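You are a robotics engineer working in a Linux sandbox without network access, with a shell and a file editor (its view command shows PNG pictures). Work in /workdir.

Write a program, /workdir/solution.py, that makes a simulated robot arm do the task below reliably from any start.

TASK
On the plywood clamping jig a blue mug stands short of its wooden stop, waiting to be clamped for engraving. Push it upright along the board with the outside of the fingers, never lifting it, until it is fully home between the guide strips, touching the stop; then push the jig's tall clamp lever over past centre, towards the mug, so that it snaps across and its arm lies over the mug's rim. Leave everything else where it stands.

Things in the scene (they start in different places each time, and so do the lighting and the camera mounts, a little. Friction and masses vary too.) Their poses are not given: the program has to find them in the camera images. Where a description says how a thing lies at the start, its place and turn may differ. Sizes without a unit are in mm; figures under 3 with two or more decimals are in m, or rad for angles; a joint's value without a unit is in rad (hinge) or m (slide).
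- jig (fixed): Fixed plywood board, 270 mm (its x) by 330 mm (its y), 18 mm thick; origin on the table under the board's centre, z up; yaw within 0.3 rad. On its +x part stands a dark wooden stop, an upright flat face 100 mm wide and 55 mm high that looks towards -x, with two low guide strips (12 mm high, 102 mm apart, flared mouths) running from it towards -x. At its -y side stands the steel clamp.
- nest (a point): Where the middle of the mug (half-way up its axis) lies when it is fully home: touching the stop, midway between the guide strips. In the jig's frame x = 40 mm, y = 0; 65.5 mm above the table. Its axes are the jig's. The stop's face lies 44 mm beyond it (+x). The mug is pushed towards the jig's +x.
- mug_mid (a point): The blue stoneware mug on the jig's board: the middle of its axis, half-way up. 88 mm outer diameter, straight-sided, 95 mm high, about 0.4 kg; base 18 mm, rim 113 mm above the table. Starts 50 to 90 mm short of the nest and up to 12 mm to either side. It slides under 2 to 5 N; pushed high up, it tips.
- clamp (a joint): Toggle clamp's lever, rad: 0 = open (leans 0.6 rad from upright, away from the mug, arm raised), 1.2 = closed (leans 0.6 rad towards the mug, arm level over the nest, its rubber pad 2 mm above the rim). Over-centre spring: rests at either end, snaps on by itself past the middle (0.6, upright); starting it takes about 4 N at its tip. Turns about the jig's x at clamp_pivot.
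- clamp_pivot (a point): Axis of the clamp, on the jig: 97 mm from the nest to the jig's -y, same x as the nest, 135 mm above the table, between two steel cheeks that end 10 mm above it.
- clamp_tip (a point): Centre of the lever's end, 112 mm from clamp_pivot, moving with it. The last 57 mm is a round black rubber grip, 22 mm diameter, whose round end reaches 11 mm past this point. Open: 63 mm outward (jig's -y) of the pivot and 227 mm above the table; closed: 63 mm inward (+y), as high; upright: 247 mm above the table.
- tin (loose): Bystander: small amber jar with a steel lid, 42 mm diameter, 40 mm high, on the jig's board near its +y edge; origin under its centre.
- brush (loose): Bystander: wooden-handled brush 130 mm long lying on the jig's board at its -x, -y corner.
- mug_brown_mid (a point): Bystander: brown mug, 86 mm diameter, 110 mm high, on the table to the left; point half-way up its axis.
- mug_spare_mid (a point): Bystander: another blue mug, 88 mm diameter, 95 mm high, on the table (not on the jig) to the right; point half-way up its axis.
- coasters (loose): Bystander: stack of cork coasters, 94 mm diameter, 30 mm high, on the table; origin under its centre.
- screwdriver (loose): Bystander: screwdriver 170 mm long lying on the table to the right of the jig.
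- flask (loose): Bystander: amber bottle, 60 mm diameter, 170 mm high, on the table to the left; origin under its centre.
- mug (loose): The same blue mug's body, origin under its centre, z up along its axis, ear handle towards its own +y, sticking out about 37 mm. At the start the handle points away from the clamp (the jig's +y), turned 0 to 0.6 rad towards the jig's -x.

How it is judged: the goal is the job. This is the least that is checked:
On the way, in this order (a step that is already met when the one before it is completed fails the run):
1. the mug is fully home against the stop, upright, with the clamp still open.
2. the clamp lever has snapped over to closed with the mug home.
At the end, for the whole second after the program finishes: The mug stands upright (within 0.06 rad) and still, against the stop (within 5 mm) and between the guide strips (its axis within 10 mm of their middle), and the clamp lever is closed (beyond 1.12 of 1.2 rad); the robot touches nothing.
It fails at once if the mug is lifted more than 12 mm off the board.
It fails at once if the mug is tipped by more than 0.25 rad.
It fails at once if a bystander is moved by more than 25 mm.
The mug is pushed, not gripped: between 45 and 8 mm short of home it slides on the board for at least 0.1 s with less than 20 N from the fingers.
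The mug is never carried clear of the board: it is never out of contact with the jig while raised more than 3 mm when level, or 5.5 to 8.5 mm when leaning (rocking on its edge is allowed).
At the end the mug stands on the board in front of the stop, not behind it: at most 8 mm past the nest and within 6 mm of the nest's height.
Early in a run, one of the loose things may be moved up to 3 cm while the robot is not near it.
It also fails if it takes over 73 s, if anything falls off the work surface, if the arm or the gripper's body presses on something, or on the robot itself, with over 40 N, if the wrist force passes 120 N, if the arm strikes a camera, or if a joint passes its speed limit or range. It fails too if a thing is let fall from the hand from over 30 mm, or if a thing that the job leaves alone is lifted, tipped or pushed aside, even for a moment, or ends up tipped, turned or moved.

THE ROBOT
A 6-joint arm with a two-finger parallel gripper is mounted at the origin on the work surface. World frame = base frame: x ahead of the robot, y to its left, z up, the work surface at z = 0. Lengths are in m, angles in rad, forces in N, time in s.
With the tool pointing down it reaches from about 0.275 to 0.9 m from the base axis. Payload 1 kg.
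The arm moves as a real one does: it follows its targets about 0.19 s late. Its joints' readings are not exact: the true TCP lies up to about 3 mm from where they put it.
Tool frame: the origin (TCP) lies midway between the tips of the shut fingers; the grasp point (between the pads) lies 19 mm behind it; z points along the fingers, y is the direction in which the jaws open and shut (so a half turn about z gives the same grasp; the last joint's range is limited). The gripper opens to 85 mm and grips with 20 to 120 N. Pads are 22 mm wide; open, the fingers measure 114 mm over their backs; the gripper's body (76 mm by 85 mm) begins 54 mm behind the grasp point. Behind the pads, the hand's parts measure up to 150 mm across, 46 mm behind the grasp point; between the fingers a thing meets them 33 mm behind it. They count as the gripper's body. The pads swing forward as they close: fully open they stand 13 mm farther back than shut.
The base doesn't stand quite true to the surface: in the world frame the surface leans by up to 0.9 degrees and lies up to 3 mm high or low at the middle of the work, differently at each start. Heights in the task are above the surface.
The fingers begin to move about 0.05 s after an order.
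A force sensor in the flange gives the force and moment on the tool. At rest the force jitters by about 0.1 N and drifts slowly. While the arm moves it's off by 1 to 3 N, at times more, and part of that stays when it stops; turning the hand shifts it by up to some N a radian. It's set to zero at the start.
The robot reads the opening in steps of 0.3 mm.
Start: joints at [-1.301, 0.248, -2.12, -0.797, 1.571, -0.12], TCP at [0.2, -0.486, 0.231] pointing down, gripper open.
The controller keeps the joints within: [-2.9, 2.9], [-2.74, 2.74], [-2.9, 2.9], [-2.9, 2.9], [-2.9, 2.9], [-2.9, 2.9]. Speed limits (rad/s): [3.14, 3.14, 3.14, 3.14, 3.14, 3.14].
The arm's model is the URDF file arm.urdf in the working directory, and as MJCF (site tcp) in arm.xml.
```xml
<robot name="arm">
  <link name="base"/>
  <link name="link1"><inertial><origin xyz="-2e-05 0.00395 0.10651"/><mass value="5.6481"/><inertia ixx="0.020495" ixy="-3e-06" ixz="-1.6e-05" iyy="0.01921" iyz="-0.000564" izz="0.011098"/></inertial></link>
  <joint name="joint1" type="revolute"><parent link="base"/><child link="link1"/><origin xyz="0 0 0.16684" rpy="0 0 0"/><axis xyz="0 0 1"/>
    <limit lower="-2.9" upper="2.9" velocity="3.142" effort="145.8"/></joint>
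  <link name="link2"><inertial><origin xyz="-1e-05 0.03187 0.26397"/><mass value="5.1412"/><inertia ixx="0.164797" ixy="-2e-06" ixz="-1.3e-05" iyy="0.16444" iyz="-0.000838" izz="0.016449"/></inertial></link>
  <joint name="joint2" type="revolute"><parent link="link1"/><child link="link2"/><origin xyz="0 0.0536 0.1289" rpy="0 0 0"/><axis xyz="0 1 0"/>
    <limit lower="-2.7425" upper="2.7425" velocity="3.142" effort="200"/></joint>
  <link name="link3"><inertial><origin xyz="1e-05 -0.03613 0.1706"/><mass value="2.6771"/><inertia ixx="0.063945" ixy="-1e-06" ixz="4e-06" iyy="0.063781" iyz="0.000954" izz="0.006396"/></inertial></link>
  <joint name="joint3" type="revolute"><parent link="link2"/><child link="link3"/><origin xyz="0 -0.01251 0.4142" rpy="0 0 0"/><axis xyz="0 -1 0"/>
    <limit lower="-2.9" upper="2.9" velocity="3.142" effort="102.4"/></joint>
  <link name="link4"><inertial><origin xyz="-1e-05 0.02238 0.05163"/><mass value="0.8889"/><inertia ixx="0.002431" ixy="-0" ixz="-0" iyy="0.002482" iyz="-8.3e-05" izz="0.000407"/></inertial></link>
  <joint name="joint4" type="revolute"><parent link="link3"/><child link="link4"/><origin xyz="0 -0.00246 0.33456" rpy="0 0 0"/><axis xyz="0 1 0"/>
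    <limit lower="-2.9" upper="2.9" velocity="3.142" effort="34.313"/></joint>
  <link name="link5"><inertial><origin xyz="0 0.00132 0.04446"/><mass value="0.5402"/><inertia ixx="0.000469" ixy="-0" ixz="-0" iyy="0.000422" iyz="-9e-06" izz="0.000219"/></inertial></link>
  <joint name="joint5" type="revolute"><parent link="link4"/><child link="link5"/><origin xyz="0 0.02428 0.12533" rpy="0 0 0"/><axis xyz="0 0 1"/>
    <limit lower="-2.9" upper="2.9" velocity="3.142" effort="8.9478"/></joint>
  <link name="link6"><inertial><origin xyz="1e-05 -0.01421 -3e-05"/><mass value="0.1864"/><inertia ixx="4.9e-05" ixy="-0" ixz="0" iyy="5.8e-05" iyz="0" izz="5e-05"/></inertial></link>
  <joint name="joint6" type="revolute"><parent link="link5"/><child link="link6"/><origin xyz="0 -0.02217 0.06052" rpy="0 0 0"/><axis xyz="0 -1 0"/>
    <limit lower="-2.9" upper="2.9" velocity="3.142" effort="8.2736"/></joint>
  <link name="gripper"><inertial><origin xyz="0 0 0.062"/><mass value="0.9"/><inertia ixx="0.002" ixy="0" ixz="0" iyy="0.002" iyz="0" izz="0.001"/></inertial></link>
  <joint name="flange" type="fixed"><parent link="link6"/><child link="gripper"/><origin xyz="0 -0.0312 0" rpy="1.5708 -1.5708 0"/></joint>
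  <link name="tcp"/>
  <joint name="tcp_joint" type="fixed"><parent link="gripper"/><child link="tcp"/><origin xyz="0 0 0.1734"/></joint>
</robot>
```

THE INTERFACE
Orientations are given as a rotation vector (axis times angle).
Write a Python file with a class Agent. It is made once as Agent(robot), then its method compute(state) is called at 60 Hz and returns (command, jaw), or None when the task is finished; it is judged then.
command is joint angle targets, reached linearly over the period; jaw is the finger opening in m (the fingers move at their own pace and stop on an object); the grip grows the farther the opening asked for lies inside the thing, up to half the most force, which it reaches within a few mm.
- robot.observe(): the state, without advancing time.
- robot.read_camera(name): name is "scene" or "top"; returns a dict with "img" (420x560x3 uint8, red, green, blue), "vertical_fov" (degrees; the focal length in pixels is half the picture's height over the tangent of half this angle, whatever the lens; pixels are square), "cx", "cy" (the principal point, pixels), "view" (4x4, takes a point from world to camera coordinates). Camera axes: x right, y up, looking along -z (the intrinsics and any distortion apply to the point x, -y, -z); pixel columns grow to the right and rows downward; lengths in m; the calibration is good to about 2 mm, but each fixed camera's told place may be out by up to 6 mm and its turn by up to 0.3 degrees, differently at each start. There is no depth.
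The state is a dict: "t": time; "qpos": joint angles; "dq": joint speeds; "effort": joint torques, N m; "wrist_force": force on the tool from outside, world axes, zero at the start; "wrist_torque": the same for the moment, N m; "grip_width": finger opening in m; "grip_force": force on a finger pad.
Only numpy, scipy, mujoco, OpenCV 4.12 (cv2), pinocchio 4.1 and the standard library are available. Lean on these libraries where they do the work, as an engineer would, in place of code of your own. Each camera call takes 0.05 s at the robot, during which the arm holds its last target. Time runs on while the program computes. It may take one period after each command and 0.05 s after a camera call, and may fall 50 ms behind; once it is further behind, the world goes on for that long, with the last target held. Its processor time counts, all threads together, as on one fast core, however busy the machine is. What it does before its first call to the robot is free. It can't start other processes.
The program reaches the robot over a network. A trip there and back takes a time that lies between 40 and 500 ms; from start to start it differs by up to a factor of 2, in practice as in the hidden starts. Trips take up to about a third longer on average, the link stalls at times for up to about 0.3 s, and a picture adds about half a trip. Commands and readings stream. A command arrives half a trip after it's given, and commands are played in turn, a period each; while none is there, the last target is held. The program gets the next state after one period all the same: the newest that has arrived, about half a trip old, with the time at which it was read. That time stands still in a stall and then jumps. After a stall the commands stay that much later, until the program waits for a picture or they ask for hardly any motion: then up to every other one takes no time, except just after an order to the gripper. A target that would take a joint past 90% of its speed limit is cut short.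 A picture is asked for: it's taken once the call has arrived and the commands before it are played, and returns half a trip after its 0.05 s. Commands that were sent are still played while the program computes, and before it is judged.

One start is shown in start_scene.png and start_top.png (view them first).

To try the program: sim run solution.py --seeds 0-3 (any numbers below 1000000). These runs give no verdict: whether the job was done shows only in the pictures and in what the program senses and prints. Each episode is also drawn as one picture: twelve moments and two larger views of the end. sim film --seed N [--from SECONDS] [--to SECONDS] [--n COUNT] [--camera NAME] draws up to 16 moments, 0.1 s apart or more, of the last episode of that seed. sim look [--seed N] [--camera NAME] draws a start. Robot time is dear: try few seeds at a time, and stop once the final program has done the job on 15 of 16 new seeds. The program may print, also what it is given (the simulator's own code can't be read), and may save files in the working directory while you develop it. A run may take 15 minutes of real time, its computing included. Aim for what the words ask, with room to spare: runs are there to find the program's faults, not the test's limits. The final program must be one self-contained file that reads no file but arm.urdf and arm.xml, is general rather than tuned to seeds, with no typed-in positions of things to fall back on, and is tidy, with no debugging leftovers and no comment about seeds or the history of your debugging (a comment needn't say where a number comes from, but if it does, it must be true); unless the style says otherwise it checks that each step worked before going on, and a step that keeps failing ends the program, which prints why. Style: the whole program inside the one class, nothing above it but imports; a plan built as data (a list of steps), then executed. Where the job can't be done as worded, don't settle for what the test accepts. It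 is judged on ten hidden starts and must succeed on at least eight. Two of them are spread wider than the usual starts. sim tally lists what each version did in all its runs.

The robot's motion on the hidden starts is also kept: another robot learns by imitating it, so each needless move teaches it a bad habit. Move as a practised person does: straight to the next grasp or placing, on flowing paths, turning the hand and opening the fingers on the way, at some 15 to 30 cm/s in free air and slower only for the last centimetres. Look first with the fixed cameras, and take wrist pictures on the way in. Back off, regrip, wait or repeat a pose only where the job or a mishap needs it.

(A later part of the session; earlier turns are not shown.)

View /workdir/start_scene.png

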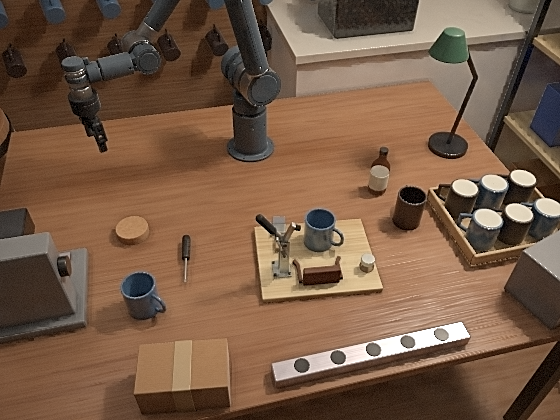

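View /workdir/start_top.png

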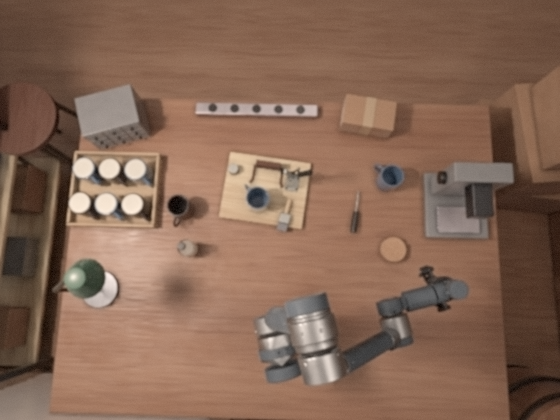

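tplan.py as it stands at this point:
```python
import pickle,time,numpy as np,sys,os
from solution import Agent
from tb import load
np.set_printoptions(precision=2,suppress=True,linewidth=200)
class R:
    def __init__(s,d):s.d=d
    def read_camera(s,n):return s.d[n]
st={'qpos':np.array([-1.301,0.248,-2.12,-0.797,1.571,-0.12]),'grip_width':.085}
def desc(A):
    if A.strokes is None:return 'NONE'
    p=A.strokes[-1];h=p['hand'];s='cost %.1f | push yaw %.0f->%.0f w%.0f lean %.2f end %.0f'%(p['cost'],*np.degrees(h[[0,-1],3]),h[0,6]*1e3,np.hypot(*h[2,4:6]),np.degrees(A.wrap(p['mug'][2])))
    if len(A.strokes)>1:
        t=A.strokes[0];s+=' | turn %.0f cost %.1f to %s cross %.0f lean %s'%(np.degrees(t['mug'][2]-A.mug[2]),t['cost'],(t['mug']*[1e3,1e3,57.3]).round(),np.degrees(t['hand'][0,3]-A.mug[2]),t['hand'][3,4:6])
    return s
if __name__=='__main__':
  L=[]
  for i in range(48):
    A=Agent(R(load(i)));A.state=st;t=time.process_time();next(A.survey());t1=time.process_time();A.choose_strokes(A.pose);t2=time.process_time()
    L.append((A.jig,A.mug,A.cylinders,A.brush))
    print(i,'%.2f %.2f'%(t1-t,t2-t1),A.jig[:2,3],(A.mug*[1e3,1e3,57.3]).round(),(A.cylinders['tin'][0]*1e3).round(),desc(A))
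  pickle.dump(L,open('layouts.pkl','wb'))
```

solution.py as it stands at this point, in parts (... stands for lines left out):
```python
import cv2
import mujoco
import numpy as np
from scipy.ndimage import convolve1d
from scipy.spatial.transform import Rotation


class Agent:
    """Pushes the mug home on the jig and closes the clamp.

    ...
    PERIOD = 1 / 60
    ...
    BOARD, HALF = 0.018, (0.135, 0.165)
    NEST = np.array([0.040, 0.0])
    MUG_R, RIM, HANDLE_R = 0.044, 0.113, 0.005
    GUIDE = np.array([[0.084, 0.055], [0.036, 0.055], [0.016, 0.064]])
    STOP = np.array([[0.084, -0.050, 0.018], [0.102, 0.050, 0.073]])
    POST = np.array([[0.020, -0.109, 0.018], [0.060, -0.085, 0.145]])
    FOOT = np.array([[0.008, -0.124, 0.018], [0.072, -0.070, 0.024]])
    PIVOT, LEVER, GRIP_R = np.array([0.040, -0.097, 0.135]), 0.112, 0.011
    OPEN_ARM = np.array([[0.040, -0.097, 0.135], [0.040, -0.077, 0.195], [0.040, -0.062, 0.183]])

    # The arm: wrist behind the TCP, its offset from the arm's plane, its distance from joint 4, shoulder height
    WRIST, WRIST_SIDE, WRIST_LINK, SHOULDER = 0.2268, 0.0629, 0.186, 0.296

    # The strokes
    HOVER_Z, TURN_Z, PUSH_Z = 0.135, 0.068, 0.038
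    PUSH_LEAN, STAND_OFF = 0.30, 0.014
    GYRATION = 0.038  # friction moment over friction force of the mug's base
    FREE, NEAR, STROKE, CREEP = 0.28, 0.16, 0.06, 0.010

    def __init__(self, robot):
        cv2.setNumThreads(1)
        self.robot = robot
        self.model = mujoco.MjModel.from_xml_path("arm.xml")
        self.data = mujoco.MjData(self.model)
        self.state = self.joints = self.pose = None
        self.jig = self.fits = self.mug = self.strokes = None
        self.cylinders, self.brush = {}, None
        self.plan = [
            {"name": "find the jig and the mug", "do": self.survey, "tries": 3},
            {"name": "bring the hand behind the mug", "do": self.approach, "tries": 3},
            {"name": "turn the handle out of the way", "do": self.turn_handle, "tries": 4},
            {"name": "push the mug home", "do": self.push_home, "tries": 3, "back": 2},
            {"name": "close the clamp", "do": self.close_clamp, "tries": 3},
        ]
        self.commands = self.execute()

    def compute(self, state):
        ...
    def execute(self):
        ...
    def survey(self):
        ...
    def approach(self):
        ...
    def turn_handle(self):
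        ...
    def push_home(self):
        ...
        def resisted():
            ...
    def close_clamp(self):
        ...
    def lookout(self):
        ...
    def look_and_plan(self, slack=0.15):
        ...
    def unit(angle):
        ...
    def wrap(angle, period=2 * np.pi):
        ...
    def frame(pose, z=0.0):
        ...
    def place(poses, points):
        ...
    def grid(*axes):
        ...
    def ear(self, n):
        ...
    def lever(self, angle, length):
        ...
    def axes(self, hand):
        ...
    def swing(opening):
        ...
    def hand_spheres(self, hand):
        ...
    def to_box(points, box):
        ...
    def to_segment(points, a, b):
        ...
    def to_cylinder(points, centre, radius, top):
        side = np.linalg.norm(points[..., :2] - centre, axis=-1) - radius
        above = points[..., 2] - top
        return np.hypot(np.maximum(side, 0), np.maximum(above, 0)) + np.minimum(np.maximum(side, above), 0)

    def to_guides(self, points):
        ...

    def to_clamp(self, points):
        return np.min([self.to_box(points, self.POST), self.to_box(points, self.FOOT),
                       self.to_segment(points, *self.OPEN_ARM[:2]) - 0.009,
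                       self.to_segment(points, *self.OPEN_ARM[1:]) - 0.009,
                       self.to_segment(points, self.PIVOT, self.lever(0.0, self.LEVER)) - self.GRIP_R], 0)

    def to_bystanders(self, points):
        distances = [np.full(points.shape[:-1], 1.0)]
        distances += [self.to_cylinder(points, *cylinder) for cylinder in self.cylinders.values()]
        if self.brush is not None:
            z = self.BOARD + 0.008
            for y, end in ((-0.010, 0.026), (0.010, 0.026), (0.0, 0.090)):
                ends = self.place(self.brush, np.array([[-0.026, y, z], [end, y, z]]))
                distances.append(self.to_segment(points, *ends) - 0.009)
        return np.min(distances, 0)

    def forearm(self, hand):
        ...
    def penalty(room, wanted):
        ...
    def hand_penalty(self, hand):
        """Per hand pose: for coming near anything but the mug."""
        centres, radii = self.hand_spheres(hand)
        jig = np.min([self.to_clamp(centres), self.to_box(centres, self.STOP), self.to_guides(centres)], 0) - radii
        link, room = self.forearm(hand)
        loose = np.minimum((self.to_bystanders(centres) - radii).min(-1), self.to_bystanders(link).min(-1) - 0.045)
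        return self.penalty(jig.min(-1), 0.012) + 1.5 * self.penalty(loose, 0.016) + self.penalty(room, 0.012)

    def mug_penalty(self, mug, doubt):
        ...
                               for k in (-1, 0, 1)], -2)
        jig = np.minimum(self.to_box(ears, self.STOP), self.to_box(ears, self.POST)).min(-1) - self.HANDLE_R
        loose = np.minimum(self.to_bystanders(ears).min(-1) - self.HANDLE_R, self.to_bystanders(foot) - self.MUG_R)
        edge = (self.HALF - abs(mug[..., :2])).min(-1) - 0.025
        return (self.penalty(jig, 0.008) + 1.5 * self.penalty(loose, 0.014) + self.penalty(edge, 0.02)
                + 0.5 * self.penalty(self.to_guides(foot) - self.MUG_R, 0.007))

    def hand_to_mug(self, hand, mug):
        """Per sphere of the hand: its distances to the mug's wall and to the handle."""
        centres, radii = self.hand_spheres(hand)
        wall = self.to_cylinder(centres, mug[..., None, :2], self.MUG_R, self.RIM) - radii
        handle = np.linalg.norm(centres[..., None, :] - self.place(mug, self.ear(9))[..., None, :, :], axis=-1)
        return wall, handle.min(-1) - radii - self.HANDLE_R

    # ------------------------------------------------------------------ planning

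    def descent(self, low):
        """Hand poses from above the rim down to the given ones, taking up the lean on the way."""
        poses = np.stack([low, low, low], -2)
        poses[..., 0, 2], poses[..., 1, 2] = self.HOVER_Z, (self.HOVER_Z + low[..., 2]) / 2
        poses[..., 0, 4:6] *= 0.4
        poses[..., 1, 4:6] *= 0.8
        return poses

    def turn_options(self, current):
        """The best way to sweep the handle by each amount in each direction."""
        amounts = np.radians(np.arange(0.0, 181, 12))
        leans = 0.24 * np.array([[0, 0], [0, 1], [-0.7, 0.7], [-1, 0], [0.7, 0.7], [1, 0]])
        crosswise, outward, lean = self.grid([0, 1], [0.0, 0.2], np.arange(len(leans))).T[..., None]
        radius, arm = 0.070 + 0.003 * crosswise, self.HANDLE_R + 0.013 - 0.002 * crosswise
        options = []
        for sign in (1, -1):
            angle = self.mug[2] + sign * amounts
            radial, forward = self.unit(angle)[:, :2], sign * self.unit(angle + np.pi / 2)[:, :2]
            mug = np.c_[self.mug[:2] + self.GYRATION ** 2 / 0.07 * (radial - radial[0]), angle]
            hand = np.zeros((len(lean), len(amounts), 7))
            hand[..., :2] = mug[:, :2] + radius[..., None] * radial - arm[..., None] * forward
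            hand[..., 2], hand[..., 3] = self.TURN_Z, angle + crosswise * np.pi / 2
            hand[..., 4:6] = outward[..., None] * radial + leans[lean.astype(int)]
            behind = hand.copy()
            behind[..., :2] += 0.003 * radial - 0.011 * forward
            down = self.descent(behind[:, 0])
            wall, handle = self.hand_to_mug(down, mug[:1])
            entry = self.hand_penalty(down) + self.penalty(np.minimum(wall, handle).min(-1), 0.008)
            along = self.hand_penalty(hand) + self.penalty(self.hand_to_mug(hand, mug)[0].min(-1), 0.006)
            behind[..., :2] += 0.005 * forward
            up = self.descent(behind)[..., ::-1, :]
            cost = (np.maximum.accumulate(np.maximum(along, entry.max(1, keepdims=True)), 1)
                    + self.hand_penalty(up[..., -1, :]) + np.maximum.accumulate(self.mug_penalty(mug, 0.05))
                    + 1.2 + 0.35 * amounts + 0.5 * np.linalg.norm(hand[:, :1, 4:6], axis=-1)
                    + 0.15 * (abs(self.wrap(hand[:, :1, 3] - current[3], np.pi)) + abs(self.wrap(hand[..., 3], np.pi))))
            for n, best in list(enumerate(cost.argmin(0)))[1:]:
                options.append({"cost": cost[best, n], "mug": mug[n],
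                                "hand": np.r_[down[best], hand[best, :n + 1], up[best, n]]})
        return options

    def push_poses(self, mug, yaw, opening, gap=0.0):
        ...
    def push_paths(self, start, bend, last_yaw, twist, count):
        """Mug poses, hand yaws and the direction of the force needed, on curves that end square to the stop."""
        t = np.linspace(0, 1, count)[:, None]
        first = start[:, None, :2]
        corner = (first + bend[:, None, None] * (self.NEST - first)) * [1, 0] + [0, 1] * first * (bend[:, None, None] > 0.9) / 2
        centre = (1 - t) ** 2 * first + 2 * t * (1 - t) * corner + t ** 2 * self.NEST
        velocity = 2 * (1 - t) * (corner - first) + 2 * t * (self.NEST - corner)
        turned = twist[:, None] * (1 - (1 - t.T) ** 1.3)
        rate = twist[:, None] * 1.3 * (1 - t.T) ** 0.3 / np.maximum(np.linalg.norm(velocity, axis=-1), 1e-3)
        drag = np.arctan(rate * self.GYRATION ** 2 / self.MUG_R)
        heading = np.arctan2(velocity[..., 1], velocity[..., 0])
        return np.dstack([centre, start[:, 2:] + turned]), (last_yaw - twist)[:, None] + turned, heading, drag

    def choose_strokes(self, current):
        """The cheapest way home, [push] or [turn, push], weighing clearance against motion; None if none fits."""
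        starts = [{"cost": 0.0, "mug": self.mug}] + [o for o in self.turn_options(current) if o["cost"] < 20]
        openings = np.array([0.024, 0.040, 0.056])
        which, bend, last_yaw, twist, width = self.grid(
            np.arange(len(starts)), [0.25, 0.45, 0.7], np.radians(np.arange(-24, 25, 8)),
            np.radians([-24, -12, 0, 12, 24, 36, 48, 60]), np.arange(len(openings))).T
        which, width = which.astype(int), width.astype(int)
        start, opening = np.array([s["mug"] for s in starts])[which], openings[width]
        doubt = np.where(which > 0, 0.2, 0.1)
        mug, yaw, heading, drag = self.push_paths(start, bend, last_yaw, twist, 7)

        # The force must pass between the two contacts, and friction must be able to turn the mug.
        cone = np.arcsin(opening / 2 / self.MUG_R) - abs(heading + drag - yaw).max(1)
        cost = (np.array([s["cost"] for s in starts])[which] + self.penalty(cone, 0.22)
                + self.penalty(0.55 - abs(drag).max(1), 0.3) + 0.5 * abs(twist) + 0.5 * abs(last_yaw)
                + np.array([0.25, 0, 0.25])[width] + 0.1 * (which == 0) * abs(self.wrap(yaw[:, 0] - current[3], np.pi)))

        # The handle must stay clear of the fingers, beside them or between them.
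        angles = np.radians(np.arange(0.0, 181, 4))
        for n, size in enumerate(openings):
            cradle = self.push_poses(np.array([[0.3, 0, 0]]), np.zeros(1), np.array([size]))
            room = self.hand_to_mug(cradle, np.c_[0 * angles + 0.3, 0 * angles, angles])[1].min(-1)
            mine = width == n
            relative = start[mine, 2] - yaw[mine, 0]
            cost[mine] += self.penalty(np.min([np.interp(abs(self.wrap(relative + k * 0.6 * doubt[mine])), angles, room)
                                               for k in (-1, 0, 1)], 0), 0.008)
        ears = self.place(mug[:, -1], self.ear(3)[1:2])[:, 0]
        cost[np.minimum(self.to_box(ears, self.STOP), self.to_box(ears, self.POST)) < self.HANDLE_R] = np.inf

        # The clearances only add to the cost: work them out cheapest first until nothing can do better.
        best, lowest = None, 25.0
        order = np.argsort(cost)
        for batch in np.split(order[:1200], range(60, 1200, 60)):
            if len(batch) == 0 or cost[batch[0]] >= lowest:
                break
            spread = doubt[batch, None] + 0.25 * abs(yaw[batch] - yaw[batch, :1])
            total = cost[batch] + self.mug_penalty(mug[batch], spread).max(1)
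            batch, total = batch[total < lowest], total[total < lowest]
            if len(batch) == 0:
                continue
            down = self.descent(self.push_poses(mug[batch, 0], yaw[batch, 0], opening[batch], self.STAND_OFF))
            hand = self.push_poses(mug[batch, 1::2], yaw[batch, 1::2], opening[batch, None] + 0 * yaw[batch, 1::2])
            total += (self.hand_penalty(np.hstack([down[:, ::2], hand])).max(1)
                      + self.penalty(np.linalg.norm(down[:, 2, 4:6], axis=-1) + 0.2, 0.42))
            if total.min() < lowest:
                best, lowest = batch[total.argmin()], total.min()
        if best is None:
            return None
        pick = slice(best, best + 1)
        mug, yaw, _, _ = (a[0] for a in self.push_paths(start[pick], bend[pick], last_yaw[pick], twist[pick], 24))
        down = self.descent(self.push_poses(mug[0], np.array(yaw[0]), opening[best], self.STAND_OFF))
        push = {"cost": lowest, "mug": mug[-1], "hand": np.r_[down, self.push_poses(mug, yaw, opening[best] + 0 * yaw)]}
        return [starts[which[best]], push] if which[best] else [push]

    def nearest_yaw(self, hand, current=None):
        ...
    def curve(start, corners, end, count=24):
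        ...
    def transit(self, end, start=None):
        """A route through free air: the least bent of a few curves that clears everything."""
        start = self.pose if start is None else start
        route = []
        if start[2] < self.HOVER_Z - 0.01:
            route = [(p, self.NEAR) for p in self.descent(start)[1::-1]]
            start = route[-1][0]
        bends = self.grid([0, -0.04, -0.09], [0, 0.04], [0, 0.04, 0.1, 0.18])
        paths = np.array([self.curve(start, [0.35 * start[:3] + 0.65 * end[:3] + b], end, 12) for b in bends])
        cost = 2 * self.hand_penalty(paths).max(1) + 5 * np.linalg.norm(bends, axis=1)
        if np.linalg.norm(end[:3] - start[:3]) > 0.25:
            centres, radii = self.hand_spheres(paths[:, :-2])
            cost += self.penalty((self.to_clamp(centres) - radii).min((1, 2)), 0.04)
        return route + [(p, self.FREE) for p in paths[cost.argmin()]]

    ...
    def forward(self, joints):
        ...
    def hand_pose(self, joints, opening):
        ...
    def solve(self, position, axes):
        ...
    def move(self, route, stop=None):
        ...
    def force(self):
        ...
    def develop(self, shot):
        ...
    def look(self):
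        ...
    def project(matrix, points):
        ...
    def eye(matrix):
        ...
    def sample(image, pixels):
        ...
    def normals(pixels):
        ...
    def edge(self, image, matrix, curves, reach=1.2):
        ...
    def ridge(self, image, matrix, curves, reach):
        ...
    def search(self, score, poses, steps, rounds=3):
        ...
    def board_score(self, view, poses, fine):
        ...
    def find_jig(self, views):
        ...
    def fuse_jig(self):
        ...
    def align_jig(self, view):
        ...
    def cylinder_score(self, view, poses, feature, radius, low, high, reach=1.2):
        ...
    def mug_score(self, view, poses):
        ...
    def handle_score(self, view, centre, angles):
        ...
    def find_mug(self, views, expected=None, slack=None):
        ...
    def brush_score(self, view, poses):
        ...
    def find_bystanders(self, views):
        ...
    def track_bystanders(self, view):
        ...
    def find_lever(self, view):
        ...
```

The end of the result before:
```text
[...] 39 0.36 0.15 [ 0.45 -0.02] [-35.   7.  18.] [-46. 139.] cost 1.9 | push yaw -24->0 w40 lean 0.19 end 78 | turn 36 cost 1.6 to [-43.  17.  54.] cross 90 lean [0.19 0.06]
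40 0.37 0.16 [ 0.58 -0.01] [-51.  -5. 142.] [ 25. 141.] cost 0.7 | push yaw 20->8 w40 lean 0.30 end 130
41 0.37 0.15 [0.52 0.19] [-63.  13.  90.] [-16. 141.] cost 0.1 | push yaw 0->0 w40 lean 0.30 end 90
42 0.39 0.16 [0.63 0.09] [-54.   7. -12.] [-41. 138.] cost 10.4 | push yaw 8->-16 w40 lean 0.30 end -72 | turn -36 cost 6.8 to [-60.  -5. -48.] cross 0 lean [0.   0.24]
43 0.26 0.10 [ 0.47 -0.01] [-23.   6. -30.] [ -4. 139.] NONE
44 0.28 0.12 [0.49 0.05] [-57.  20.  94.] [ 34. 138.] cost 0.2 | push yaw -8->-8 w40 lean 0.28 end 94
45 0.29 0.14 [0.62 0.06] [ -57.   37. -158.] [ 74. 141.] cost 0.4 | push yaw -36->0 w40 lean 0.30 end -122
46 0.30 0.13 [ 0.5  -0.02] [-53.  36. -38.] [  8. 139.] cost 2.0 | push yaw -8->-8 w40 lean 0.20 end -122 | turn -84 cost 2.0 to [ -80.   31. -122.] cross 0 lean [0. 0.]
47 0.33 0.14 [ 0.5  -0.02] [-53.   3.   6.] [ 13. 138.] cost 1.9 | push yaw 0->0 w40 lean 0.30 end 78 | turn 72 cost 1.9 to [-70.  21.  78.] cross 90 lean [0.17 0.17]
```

```bash
cd /workdir; python - <<'E'
s=open('solution.py').read()
s=s.replace("import convolve1d","import convolve1d, map_coordinates")
s=s.replace("HOVER_Z, TURN_Z, PUSH_Z = 0.135, 0.068, 0.038","HOVER_Z, TURN_Z, PUSH_Z = 0.135, (0.068, 0.085), 0.038")
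s=s.replace('''        self.plan = [''','''        self.field_corner, self.field_step = np.array([-0.12, -0.26, 0.0]), 0.003
        cells = self.field_corner + self.field_step * np.moveaxis(np.indices((104, 140, 116)), 0, -1)
        self.field = np.min([self.to_clamp(cells), self.to_box(cells, self.STOP), self.to_guides(cells)], 0)
        self.plan = [''')
s=s.replace('''    def to_bystanders(self''','''    def to_jig(self, points):
        cells = np.moveaxis((points - self.field_corner) / self.field_step, -1, 0)
        return map_coordinates(self.field, cells, order=1, mode="nearest")

    def to_bystanders(self''')
s=s.replace('''        jig = np.min([self.to_clamp(centres), self.to_box(centres, self.STOP), self.to_guides(centres)], 0) - radii
''','''        jig = self.to_jig(centres) - radii
''')
s=s.replace("(self.to_clamp(centres) - radii)","(self.to_jig(centres) - radii)")
s=s.replace('''        if self.brush is not None:
            z''','''        if self.brush is not None and points[..., 2].min() < self.BOARD + 0.04:
            z''')
s=s.replace("side = np.linalg.norm(points[..., :2] - centre, axis=-1) - radius","side = np.sqrt((points[..., 0] - centre[..., 0]) ** 2 + (points[..., 1] - centre[..., 1]) ** 2) - radius")
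s=s.replace("return np.hypot(np.maximum(side, 0), np.maximum(above, 0))","return np.sqrt(np.maximum(side, 0) ** 2 + np.maximum(above, 0) ** 2)")
a=s.index("        leans = 0.24");b=s.index("        radius, arm =")
s=s[:a]+'''        low, high = self.TURN_Z
        # height of the fingertips, lean away from the mug, lean towards x and y
        styles = np.array([[low, 0, 0, 0], [low, 0.2, 0, 0], [low, 0, 0, 0.24], [low, 0.2, 0, 0.24], [low, 0.2, -0.17, 0.17],
                           [high, 0, 0, 0], [high, 0, 0, 0.24], [high, 0, -0.17, 0.17], [high, 0, -0.28, 0.28],
                           [high, 0, -0.26, 0], [high, 0, 0, 0.4], [high, 0, -0.14, 0.38]])
        crosswise = np.repeat([0, 1], len(styles))[:, None]
        styles = np.r_[styles, styles][:, None]
'''+s[b:]
s=s.replace("np.zeros((len(lean), len(amounts), 7))","np.zeros((len(styles), len(amounts), 7))")
s=s.replace("= self.TURN_Z, angle + crosswise","= styles[..., 0], angle + crosswise")
s=s.replace("outward[..., None] * radial + leans[lean.astype(int)]","styles[..., 1:2] * radial + styles[..., 2:]")
s=s.replace("+ 1.2 + 0.35 * amounts +","+ 1.2 + 0.35 * amounts + 0.3 * (styles[..., 0] > low) +")
s=s.replace("np.arange(0.0, 181, 12)","np.arange(0.0, 157, 12)")
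s=s.replace('''    def hand_to_mug(self, hand, mug):
        """Per sphere of the hand: its distances to the mug's wall and to the handle."""
        centres, radii = self.hand_spheres(hand)
        wall = self.to_cylinder(centres, mug[..., None, :2], self.MUG_R, self.RIM) - radii
        handle = np.linalg.norm(centres[..., None, :] - self.place(mug, self.ear(9))[..., None, :, :], axis=-1)
        return wall, handle.min(-1) - radii - self.HANDLE_R
''','''    def hand_to_wall(self, hand, mug):
        centres, radii = self.hand_spheres(hand)
        return (self.to_cylinder(centres, mug[..., None, :2], self.MUG_R, self.RIM) - radii).min(-1)

    def hand_to_handle(self, hand, mug):
        centres, radii = self.hand_spheres(hand)
        distances = np.linalg.norm(centres[..., None, :] - self.place(mug, self.ear(9))[..., None, :, :], axis=-1)
        return (distances.min(-1) - radii).min(-1) - self.HANDLE_R
''')
s=s.replace('''            wall, handle = self.hand_to_mug(down, mug[:1])
            entry = self.hand_penalty(down) + self.penalty(np.minimum(wall, handle).min(-1), 0.008)
            along = self.hand_penalty(hand) + self.penalty(self.hand_to_mug(hand, mug)[0].min(-1), 0.006)
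''','''            room = np.minimum(self.hand_to_wall(down, mug[:1]), self.hand_to_handle(down, mug[:1]))
            entry = self.hand_penalty(down) + self.penalty(room, 0.008)
            along = self.hand_penalty(hand) + self.penalty(self.hand_to_wall(hand, mug), 0.006)
''')
s=s.replace("self.hand_to_mug(cradle, np.c_[0 * angles + 0.3, 0 * angles, angles])[1].min(-1)","self.hand_to_handle(cradle, np.c_[0 * angles + 0.3, 0 * angles, angles])")
s=s.replace("corner = (first + bend[:, None, None] * (self.NEST - first)) * [1, 0] + [0, 1] * first * (bend[:, None, None] > 0.9) / 2","corner = (first + bend[:, None, None] * (self.NEST - first)) * [1, 0]")
s=s.replace('''        poses[..., 0, 4:6] *= 0.4
        poses[..., 1, 4:6] *= 0.8
''','''        poses[..., 0, 4:6] *= first_lean
        poses[..., 1, 4:6] *= min(1, 2 * first_lean)
''').replace("def descent(self, low):","def descent(self, low, first_lean=1.0):").replace("self.STAND_OFF))","self.STAND_OFF), 0.4)").replace("self.descent(start)[1::-1]","self.descent(start, 0.4)[1::-1]")
open('solution.py','w').write(s)
E
OMP_NUM_THREADS=1 python tplan.py | awk '$0 ~ /turn|NONE/'
cat > devtail.py <<'E'


import pickle, os, time
_A = Agent
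class Agent(_A):
    def __init__(s, robot):
        s.log=[];s.shots=[];s.plans=[]
        outer=s
        class R:
            def read_camera(_,n):
                c=robot.read_camera(n);st=robot.observe();outer.shots.append(dict(name=n,shot=c,state=st,pose=outer.pose,mug=outer.mug,jig=outer.jig,fits=pickle.loads(pickle.dumps(outer.fits)),strokes=outer.strokes,cyl=dict(outer.cylinders),brush=outer.brush));return c
            def observe(_):return robot.observe()
        _A.__init__(s,R())
    def choose_strokes(s,cur):
        r=_A.choose_strokes(s,cur);s.plans.append(r)
        if r is None: print('  plan NONE');return r
        p=r[-1];h=p['hand'];t='  t=%.1f plan cost %.1f | push yaw %.0f->%.0f w%.0f lean %.2f end %.0f'%(s.state['t'],p['cost'],*np.degrees(h[[0,-1],3]),h[0,6]*1e3,np.hypot(*h[2,4:6]),np.degrees(s.wrap(p['mug'][2])))
        if len(r)>1:
            k=r[0];t+=' | turn %.0f cost %.1f to %s cross %.0f z %.3f lean %s'%(np.degrees(k['mug'][2]-s.mug[2]),k['cost'],(k['mug']*[1e3,1e3,57.3]).round(),np.degrees(k['hand'][0,3]-s.mug[2]),k['hand'][3,2],k['hand'][3,4:6].round(2))
        print(t,'from',(s.mug*[1e3,1e3,57.3]).round());return r
    def compute(s,st):
        r=_A.compute(s,st)
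        s.log.append((st,s.pose,s.joints))
        if r is None:
            n=len(os.listdir('logs'));print('log',n,'handle',np.degrees(s.mug[2]).round(),'jig',s.jig[:3,3].round(4))
            pickle.dump(dict(log=s.log,shots=s.shots,plans=s.plans,jig=s.jig),open('logs/%03d.pkl'%n,'wb'))
        return r
E
mkdir -p logs; cat solution.py devtail.py > dev.py; sim run dev.py --seeds 0-0 --film
```

```text
1 0.27 0.12 [0.62 0.04] [-73.  66.  -6.] [ 14. 133.] cost 4.3 | push yaw -16->-16 w40 lean 0.30 end -78 | turn -72 cost 1.8 to [-89.  48. -78.] cross 90 lean [ 0.2  -0.02]
3 0.21 0.08 [0.58 0.04] [-54.  35. -12.] [ 43. 133.] cost 2.3 | push yaw 0->0 w40 lean 0.30 end -120 | turn -108 cost 2.2 to [ -84.   21. -120.] cross 0 lean [0. 0.]
6 0.36 0.14 [0.46 0.1 ] [-63.  29. -14.] [ 32. 135.] cost 2.4 | push yaw -36->0 w40 lean 0.30 end 82 | turn 60 cost 2.1 to [-69.  49.  46.] cross 0 lean [0. 0.]
8 0.35 0.11 [0.61 0.24] [-60.  27. -36.] [-43. 136.] cost 2.0 | push yaw 0->0 w40 lean 0.30 end -120 | turn -84 cost 2.0 to [ -88.   21. -120.] cross 0 lean [0. 0.]
9 0.21 0.06 [0.59 0.02] [-61.   7.  14.] [-56. 136.] cost 1.7 | push yaw 0->0 w40 lean 0.30 end 74 | turn 60 cost 1.7 to [-75.  21.  74.] cross 90 lean [0.19 0.05]
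15 0.33 0.11 [0.48 0.06] [-45.  19. -22.] [  2. 139.] cost 2.6 | push yaw 0->0 w40 lean 0.30 end -118 | turn -96 cost 2.5 to [ -74.    9. -118.] cross 0 lean [-0.17  0.17]
19 0.20 0.07 [0.63 0.13] [-51.  -6.  -4.] [-16. 138.] cost 3.0 | push yaw 0->0 w40 lean 0.30 end 80 | turn 84 cost 3.0 to [-68.  15.  80.] cross 90 lean [0.  0.4]
21 0.20 0.06 [0.57 0.15] [-36.  13.  14.] [ 74. 138.] cost 1.8 | push yaw -12->0 w40 lean 0.30 end 74 | turn 48 cost 1.7 to [-46.  26.  62.] cross 90 lean [0.19 0.05]
23 0.20 0.06 [0.47 0.16] [-41.   2. -10.] [ 41. 138.] cost 3.1 | push yaw -12->0 w40 lean 0.30 end 74 | turn 72 cost 3.0 to [-52.  23.  62.] cross 90 lean [0.  0.4]
24 0.19 0.06 [0.48 0.11] [-62.   3.  14.] [ 44. 139.] cost 1.7 | push yaw 0->0 w40 lean 0.27 end 74 | turn 60 cost 1.7 to [-76.  17.  74.] cross 90 lean [0.19 0.05]
25 0.23 0.09 [0.59 0.02] [-65.  38.  -8.] [-43. 135.] cost 2.8 | push yaw 8->-16 w56 lean 0.30 end -128 | turn -96 cost 2.2 to [ -91.   21. -104.] cross 0 lean [0. 0.]
26 0.26 0.08 [0.61 0.  ] [-59.  23.  22.] [ 17. 135.] cost 1.8 | push yaw -12->0 w40 lean 0.30 end 82 | turn 48 cost 1.7 to [-71.  34.  70.] cross 90 lean [0.19 0.07]
27 0.35 0.11 [0.56 0.03] [-30.  15.   2.] [-20. 138.] cost 2.2 | push yaw -36->0 w40 lean 0.30 end 86 | turn 48 cost 1.8 to [-37.  30.  50.] cross 90 lean [0.2  0.01]
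29 0.38 0.10 [ 0.56 -0.03] [-62.  25.  -4.] [-58. 135.] cost 2.4 | push yaw -36->0 w40 lean 0.30 end 80 | turn 48 cost 2.1 to [-68.  40.  44.] cross 90 lean [0.   0.24]
30 0.26 0.09 [0.59 0.05] [-48.  22. -10.] [ -5. 138.] cost 2.7 | push yaw 0->0 w40 lean 0.30 end -118 | turn -108 cost 2.6 to [ -78.    7. -118.] cross 0 lean [0.   0.24]
32 0.28 0.14 [0.6  0.12] [-70.  83.   0.] [ 53. 136.] cost 4.0 | push yaw -16->-16 w56 lean 0.30 end -72 | turn -72 cost 1.9 to [-84.  63. -72.] cross 90 lean [0.2 0. ]
36 0.35 0.11 [ 0.46 -0.02] [-42.  17. -26.] [-25. 136.] cost 2.6 | push yaw -36->0 w40 lean 0.30 end 82 | turn 72 cost 2.3 to [-46.  41.  46.] cross 0 lean [-0.17  0.17]
37 0.22 0.08 [0.64 0.02] [-61.   8. -36.] [-34. 133.] cost 2.5 | push yaw 0->0 w40 lean 0.30 end -120 | turn -84 cost 2.4 to [ -89.    2. -120.] cross 0 lean [-0.26  0.  ]
38 0.23 0.09 [0.55 0.11] [-50. -10. -38.] [  1. 139.] cost 4.9 | push yaw -8->-8 w40 lean 0.30 end 70 | turn 108 cost 4.8 to [-59.  22.  70.] cross 0 lean [-0.17  0.17]
39 0.23 0.05 [ 0.45 -0.02] [-35.   7.  18.] [-46. 139.] cost 1.9 | push yaw -24->0 w40 lean 0.19 end 78 | turn 36 cost 1.6 to [-43.  17.  54.] cross 90 lean [0.19 0.06]
42 0.23 0.11 [0.63 0.09] [-54.   7. -12.] [-41. 138.] cost 2.7 | push yaw -24->0 w40 lean 0.30 end 84 | turn 72 cost 2.5 to [-64.  29.  60.] cross 0 lean [-0.17  0.17]
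43 0.25 0.09 [ 0.47 -0.01] [-23.   6. -30.] [ -4. 139.] cost 8.1 | push yaw 16->-8 w56 lean 0.30 end -78 | turn -24 cost 5.4 to [-29.  -0. -54.] cross 0 lean [0.  0.4]
46 0.31 0.07 [ 0.5  -0.02] [-53.  36. -38.] [  8. 139.] cost 2.0 | push yaw -8->-8 w40 lean 0.20 end -122 | turn -84 cost 2.0 to [ -80.   31. -122.] cross 0 lean [0. 0.]
47 0.26 0.09 [ 0.5  -0.02] [-53.   3.   6.] [ 13. 138.] cost 2.2 | push yaw 0->0 w40 lean 0.30 end 78 | turn 72 cost 2.2 to [-70.  21.  78.] cross 90 lean [0.   0.24]
seed 0: ran (13.42 s, 0.14 s of it while the program computed)
  peaks (forces smoothed over 0.04 s; joint_speed as a share of its limit): {'wrist_N': 29.41, 'joint_speed': 0.49}
  printed:
      t=0.0 plan cost 0.1 | push yaw 0->0 w40 lean 0.30 end 94 from [-46.   8.  94.]
      t=3.5 plan cost 0.0 | push yaw 0->0 w40 lean 0.30 end 94 from [-47.   8.  94.]
    The mug is at -47, 8 mm, its handle at 94 deg.
    Pushed: the mug is seen -3.0, -2.0 mm from the nest, the stop was felt +5.5 mm from where expected.
    The lever is seen at 1.17 rad.
    The mug is home and the clamp is closed.
    log 0 handle 92.0 jig [5.22e-01 2.85e-02 5.00e-04]
seed 0 drawn, picture: /workdir/pics/film_9_0.png
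1 run
```

View /workdir/pics/film_9_0.png

```bash
cd /workdir; python -c "import matplotlib" ; cat > show.py <<'E'
import pickle,sys,numpy as np
from solution import Agent
np.set_printoptions(precision=1,suppress=True,linewidth=200)
A=Agent(None)
L=pickle.load(open('logs/%03d.pkl'%int(sys.argv[1]),'rb'));A.jig=L['jig'];t0,t1,k=map(float,sys.argv[2:5])
for st,pose,q in L['log'][::int(k)]:
    if t0<=st['t']<=t1:
        A.pose=pose;h=A.hand_pose(st['qpos'],st['grip_width']);F=A.jig[:3,:3].T@st['wrist_force'];M=A.jig[:3,:3].T@st['wrist_torque']
        print('%.2f'%st['t'],'cmd',pose[:3]*1e3,'%.0f'%np.degrees(pose[3]),'is',h[:3]*1e3,'F',F,'M',M*1000,'w%.0f g%.1f'%(st['grip_width']*1e3,st['grip_force']))
E
python show.py 0 0 14 8
```

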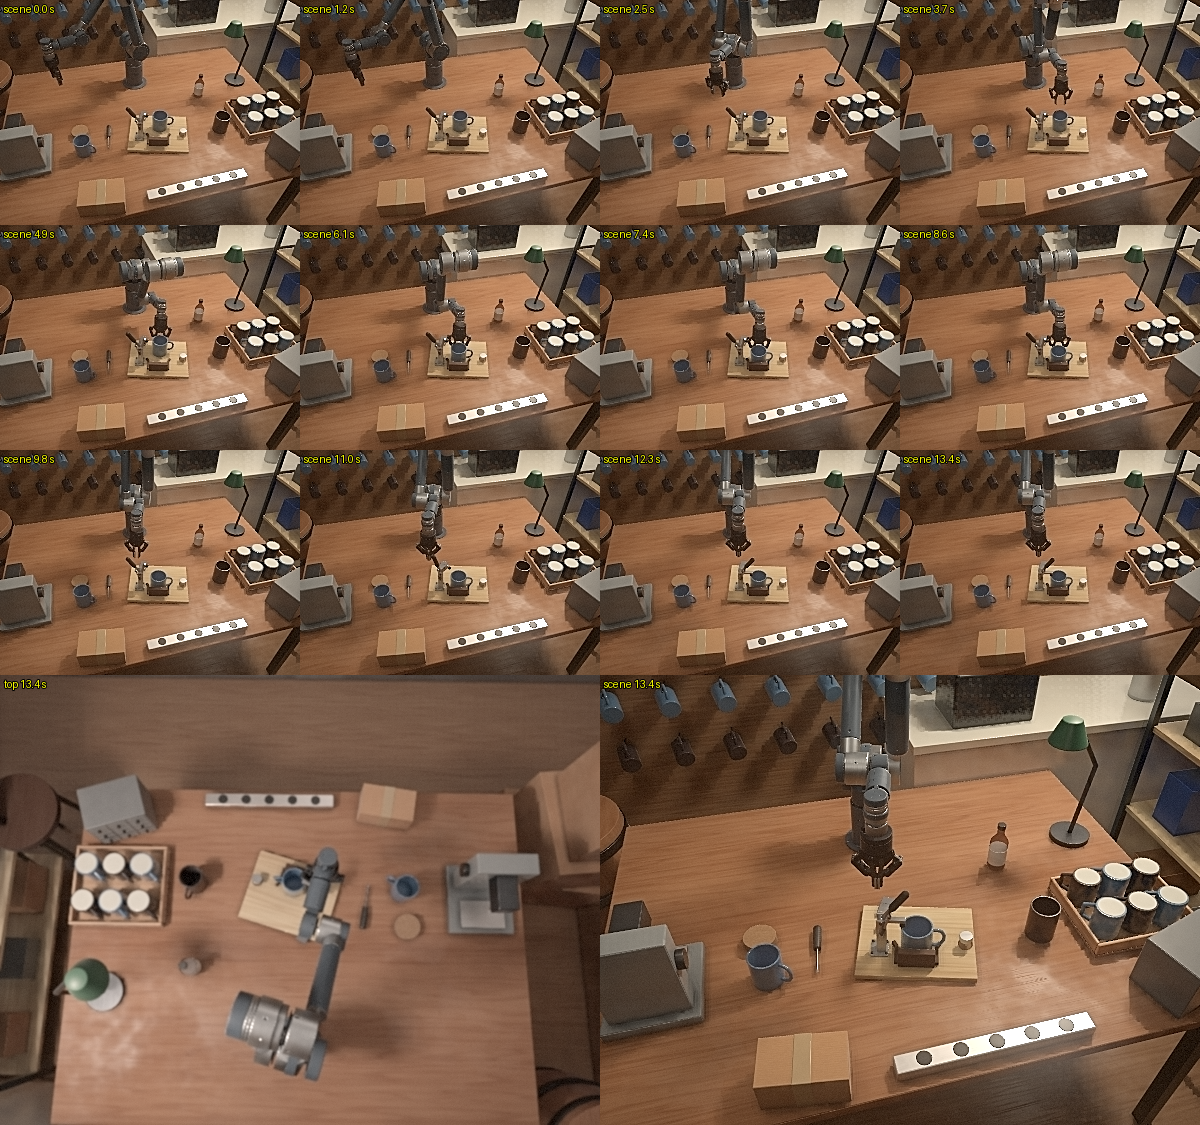

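```text
0.00 cmd [-167.1 -580.2  237. ] -51 is [-167.1 -580.2  237. ] F [0. 0. 0.] M [ 0.3 -1.2  0.7] w85 g0.0
0.79 cmd [-166.8 -577.1  236.5] -51 is [-167.1 -580.2  237. ] F [-0.2  0.3 -0.6] M [-2.   8.3 -3.7] w85 g0.0
0.95 cmd [-164.5 -552.5  232.2] -49 is [-167.1 -580.2  237. ] F [ 0.  -0.4 -0.2] M [-3.9  6.1 13. ] w85 g0.0
1.07 cmd [-160.9 -516.1  225.9] -46 is [-167.4 -579.8  236.6] F [-0.  -0.   0.3] M [-36.5 -17.    2.3] w85 g0.0
1.22 cmd [-157.4 -479.5  219.6] -43 is [-168.1 -569.1  230.9] F [ 0.4 -0.6 -1.6] M [-90.1  12.6  -2. ] w83 g0.0
1.35 cmd [-153.8 -442.8  213.2] -39 is [-164.8 -542.6  227. ] F [-1.7 -0.2 -2. ] M [-71.7  39.5   5.6] w80 g0.0
1.46 cmd [-150.3 -406.2  206.8] -36 is [-161.9 -514.8  222.3] F [-0.9 -1.1 -1.2] M [-41.7  19.    1.2] w78 g0.0
1.62 cmd [-146.7 -369.6  200.5] -33 is [-157.4 -470.2  215.1] F [-1.7  1.8  1.1] M [77.8 61.8 14.9] w75 g0.0
1.73 cmd [-143.2 -333.   194.1] -30 is [-155.  -447.   211.4] F [-1.9  0.3 -0.8] M [-40.6 101.5  -2.7] w73 g0.0
1.88 cmd [-139.6 -296.4  187.8] -27 is [-151.1 -408.1  204.8] F [-2.4 -1.1 -0.3] M [-27.6 124.1  33.4] w70 g0.0
1.99 cmd [-136.1 -259.8  181.4] -23 is [-147.9 -376.6  199.4] F [-3.2 -0.5 -0.3] M [-51.9 152.8  16.4] w67 g0.0
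2.13 cmd [-132.5 -223.1  175.1] -20 is [-143.9 -338.   192.9] F [-4.5 -1.3  0.3] M [-42.1 178.3  20.4] w64 g0.0
2.28 cmd [-129.  -186.5  168.7] -17 is [-139.2 -297.4  187.6] F [-3.7  0.   0.3] M [-28.3 205.1  37. ] w61 g0.0
2.38 cmd [-125.4 -149.9  162.3] -14 is [-136.3 -269.8  183. ] F [-5.5 -3.  -1.7] M [-86.2 252.5  33.7] w59 g0.0
2.52 cmd [-121.9 -113.3  156. ] -11 is [-132.2 -230.8  176.4] F [-6.8 -3.3 -0.6] M [-63.8 234.7  33.7] w56 g0.0
2.64 cmd [-118.3  -76.7  149.6] -7 is [-128.9 -198.9  170.9] F [-5.6 -2.7 -1.1] M [-81.6 243.9  24.3] w53 g0.0
2.83 cmd [-114.8  -40.1  143.3] -4 is [-123.9 -148.7  162.2] F [-6.6 -2.6 -0.4] M [-123.2  280.3   36.3] w50 g0.0
2.96 cmd [-111.5   -6.1  137.4] -1 is [-122.8 -112.1  154.6] F [-7.5 -3.7 -0.4] M [-128.7  334.4   37.6] w47 g0.0
3.07 cmd [-110.2    7.2  135.1] -0 is [-119.6  -82.6  149.6] F [-7.3 -3.2 -0.7] M [-144.9  325.1   21.7] w44 g0.0
3.54 cmd [-110.2    7.5  134.9] 0 is [-111.5    4.5  135. ] F [-7.8 -4.6 -2.3] M [-137.9  387.5   44.8] w40 g0.0
3.71 cmd [-110.5    7.5  128.2] 0 is [-110.6    6.6  135. ] F [-8.  -5.4 -2. ] M [-173.2  386.9   45.1] w40 g0.0
3.84 cmd [-110.7    7.5  108.8] 0 is [-110.3    7.   135. ] F [-8.  -5.4 -1.8] M [-182.3  381.2   22.9] w40 g0.0
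3.97 cmd [-110.7    7.5   87.5] 0 is [-107.8    8.1  134.8] F [-8.1 -5.  -1.3] M [-161.2  369.3   36.3] w40 g0.0
4.11 cmd [-110.7    7.5   66.2] 0 is [-106.6    8.7  124.7] F [-6.7 -4.8  0.3] M [-148.1  375.    44.8] w40 g0.0
4.23 cmd [-110.2    7.5   46.2] 0 is [-106.5    8.8  108.2] F [-7.  -5.9 -0.7] M [-167.1  384.2   36.7] w40 g0.0
4.37 cmd [-105.2    7.5   38.2] 0 is [-106.7    8.7   87. ] F [-8.8 -4.8 -2.8] M [-165.1  483.8   29.4] w40 g0.0
4.51 cmd [-97.3   7.4  38. ] 0 is [-108.7    8.1   63.8] F [-7.6 -4.9 -3.1] M [-166.2  526.9    6. ] w40 g0.0
4.61 cmd [-89.3   6.6  38. ] 0 is [-108.7    7.9   49.2] F [-7.9 -4.3 -3. ] M [-152.   550.9   33.5] w40 g0.0
4.78 cmd [-81.4   5.7  38. ] 0 is [-104.1    8.7   38.4] F [-8.2 -5.6 -3.6] M [-166.8  557.9   22.4] w40 g0.0
4.89 cmd [-73.4   4.8  38. ] 0 is [-97.6   8.6  38.2] F [-7.7 -4.6 -3.5] M [-154.4  542.9   16.7] w40 g0.0
5.03 cmd [-65.5   3.9  38. ] 0 is [-89.8   7.   37.9] F [-7.7 -4.8 -3.3] M [-175.   511.1    1.3] w40 g0.0
5.17 cmd [-57.5   3.1  38. ] 0 is [-81.2   5.9  37.9] F [-9.2 -6.  -3.2] M [-115.9  758.    39.8] w40 g0.6
5.31 cmd [-49.5   2.3  38. ] 0 is [-73.2   4.7  37.8] F [-8.4 -4.8 -4.2] M [-102.2  780.1   48.5] w40 g0.7
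5.43 cmd [-41.6   1.6  38. ] 0 is [-65.7   3.9  37.8] F [-9.1 -4.8 -3.4] M [-145.6  794.7   13.9] w40 g0.6
5.58 cmd [-33.6   1.   38. ] 0 is [-57.2   3.   37.8] F [-9.4 -4.5 -3.1] M [-115.8  783.3   42.7] w40 g0.6
5.70 cmd [-25.6   0.5  38. ] 0 is [-49.7   2.3  37.8] F [-9.1 -5.  -3.2] M [-133.5  780.    19.6] w40 g0.6
5.84 cmd [-18.5   0.1  38. ] 0 is [-41.3   1.5  37.8] F [-8.3 -4.7 -3.7] M [-117.   784.9   31.8] w40 g0.6
5.97 cmd [-15.5   0.   38. ] 0 is [-33.8   1.   37.8] F [-8.  -4.7 -2.4] M [-140.3  765.6   15.1] w40 g0.6
6.11 cmd [-14.2   0.   38. ] 0 is [-25.8   0.5  37.8] F [-9.  -4.2 -3.5] M [-123.8  786.6   21.2] w40 g0.6
6.23 cmd [-12.8   0.   38. ] 0 is [-19.7   0.1  37.9] F [-8.9 -5.4 -3.7] M [-161.1  761.4   34.9] w40 g0.5
6.37 cmd [-11.5   0.   38. ] 0 is [-16.4  -0.1  37.9] F [-8.9 -4.7 -3.7] M [-140.8  783.    29.7] w40 g0.6
6.51 cmd [-10.2   0.   38. ] 0 is [-14.5  -0.   37.9] F [-9.6 -5.1 -3.5] M [-158.5  796.4   34.7] w40 g0.6
6.63 cmd [-8.8  0.  38. ] 0 is [-13.1  -0.   37.9] F [-9.3 -4.5 -3.5] M [-151.8  808.5   14.9] w40 g0.6
6.78 cmd [-7.5  0.  38. ] 0 is [-11.6  -0.   37.9] F [-9.2 -4.8 -3.9] M [-142.2  814.9   22.5] w40 g0.6
6.90 cmd [-6.2  0.  38. ] 0 is [-10.4  -0.   37.9] F [-9.5 -4.7 -3.1] M [-140.   817.5   23.2] w40 g0.6
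7.04 cmd [-4.8  0.  38. ] 0 is [-8.9 -0.  37.9] F [-9.2 -4.7 -3.9] M [-159.3  826.5    9.2] w40 g0.6
7.17 cmd [-3.5  0.  38. ] 0 is [-7.7 -0.  37.9] F [-9.2 -4.2 -3.3] M [-136.9  802.6   -3.4] w40 g0.5
7.26 cmd [-2.2  0.  38. ] 0 is [-6.7 -0.  37.9] F [-9.1 -4.3 -4.3] M [-149.7  783.5    5.7] w40 g0.5
7.42 cmd [-0.8  0.  38. ] 0 is [-5.1 -0.  38. ] F [-9.1 -4.7 -4.4] M [-167.7  789.6    3. ] w40 g0.5
7.57 cmd [ 0.5  0.  38. ] 0 is [-4.5  0.1 37.6] F [-13.2  -5.   -1.5] M [-246.3 1524.9  -14.3] w40 g2.5
7.71 cmd [ 1.7  0.  38. ] 0 is [-4.2  0.1 37.5] F [-19.3  -5.6   2.6] M [-388.3 2343.9 -114.9] w40 g4.8
7.84 cmd [-0.1  0.  38. ] 0 is [-4.   0.2 37.3] F [-24.6  -6.1   6.7] M [-532.  3119.4 -168.6] w40 g7.2
7.97 cmd [-10.   0.  38.] 0 is [-3.8  0.3 37.3] F [-30.8  -7.   11. ] M [-671.5 3945.1 -265.7] w40 g9.9
8.11 cmd [-19.1   0.   38. ] 0 is [-3.8  0.3 37.2] F [-32.2  -7.   12.3] M [-748.1 4200.2 -281.6] w40 g10.6
8.24 cmd [-20.3   0.   38. ] 0 is [-4.4  0.1 37.7] F [-14.8  -3.8  -2.3] M [-102.4 1900.    12. ] w40 g3.4
8.66 cmd [-21.   -0.4  41.1] 0 is [-18.9  -0.2  38.6] F [-6.9 -5.3 -3.4] M [-161.5  493.1    6.7] w40 g0.0
8.79 cmd [-26.4  -5.7  64.7] 0 is [-19.7  -0.1  38.3] F [-6.6 -4.7 -3. ] M [-144.5  492.1   -1.6] w40 g0.0
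8.93 cmd [-33.5 -21.6  96.8] 0 is [-20.3  -0.1  38.1] F [-7.4 -4.8 -2.8] M [-142.   482.3    9.6] w39 g0.0
9.07 cmd [-38.3 -46.3 124. ] 0 is [-23.8  -1.   44.3] F [-7.7 -5.5 -4.2] M [-163.3  530.1    8.6] w37 g0.0
9.19 cmd [-40.2 -75.9 146.3] 0 is [-28.   -6.9  67.4] F [-6.4 -5.6 -3.7] M [-132.3  495.7   15.1] w33 g0.0
9.32 cmd [ -38.8 -108.1  164.9] 0 is [-32.8 -23.1  97.6] F [-6.7 -3.5 -2.8] M [-102.4  459.6   31. ] w28 g0.0
9.45 cmd [ -33.3 -141.5  180.4] 0 is [-36.7 -45.8 122.8] F [-7.4 -3.9 -1. ] M [-136.4  449.5   36.7] w24 g0.0
9.60 cmd [ -22.  -174.4  193.4] 0 is [-39.9 -78.9 147.2] F [-5.3 -5.2  0.7] M [-160.9  418.3   22.4] w19 g0.0
9.72 cmd [  -1.5 -202.3  203.6] 0 is [ -40.  -103.6  161.6] F [-8.7 -4.2 -2.2] M [-105.4  378.6   61.2] w17 g0.0
9.87 cmd [  24.9 -211.7  209.3] 0 is [ -35.8 -136.1  175.9] F [-9.  -4.7 -2. ] M [-142.1  418.1   62.1] w12 g0.0
9.98 cmd [  37.6 -202.3  210.4] 0 is [ -26.7 -163.4  186.9] F [-10.8  -3.7  -2.3] M [-181.5  388.5   36.6] w8 g0.0
10.12 cmd [  39.9 -189.3  210.7] 0 is [  -8.5 -190.8  197.6] F [-6.8 -4.9 -3.5] M [-204.9  353.9   55.7] w4 g0.0
10.25 cmd [  40.  -178.2  214.2] 0 is [  15.5 -204.1  206.6] F [-9.6 -5.9 -0.2] M [-251.6  282.5   59.4] w1 g0.0
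10.40 cmd [  40.  -167.5  219.7] 0 is [  30.6 -201.2  208.5] F [-8.4 -4.5 -0.2] M [-157.5  250.9   60.3] w0 g0.0
10.53 cmd [  40.  -156.4  224.1] 0 is [  35.6 -191.2  209.5] F [-8.1 -5.6 -0.2] M [-161.5  294.4   65.9] w0 g0.0
10.63 cmd [  40.  -144.8  227.2] 0 is [  37.8 -185.6  211.8] F [ -8.8 -12.8   2.3] M [-1408.6   603.2    70.7] w-0 g3.5
10.78 cmd [  40.  -133.   229.2] 0 is [  39.2 -178.   218.3] F [-18.4 -19.2  11.8] M [-2472.3  2057.8   116.7] w-0 g6.7
10.93 cmd [  40.  -121.1  229.8] 0 is [  42.1 -161.6  224.4] F [-4.  -9.7  2.3] M [-886.1 -327.3   27.9] w-0 g2.2
11.07 cmd [  40.  -109.1  229.2] 0 is [  41.  -148.8  226.9] F [-6.7 -8.5  3.3] M [-786.7  132.4   49.6] w-0 g1.9
11.17 cmd [ 40.  -98.3 228.2] 0 is [  39.7 -138.5  227.1] F [-9.  -7.1  1.2] M [-515.6  196.6   49.1] w-0 g1.1
11.33 cmd [ 40.  -97.3 234.6] 0 is [  39.  -122.   227.9] F [-8.7 -6.1 -0.4] M [-236.7  267.    54.6] w-0 g0.2
11.46 cmd [  40.  -102.6  246. ] 0 is [  39.2 -110.6  229.2] F [-7.2 -5.5 -1.2] M [-168.   297.5   56.8] w0 g0.0
11.60 cmd [  40.  -105.2  251.3] 0 is [  39.4 -100.2  229.7] F [-8.7 -4.8 -0.6] M [-134.   295.1   62.6] w0 g0.0
Traceback (most recent call last):
  File "<string>", line 1, in <module>
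    import matplotlib
ModuleNotFoundError: No module named 'matplotlib'
```

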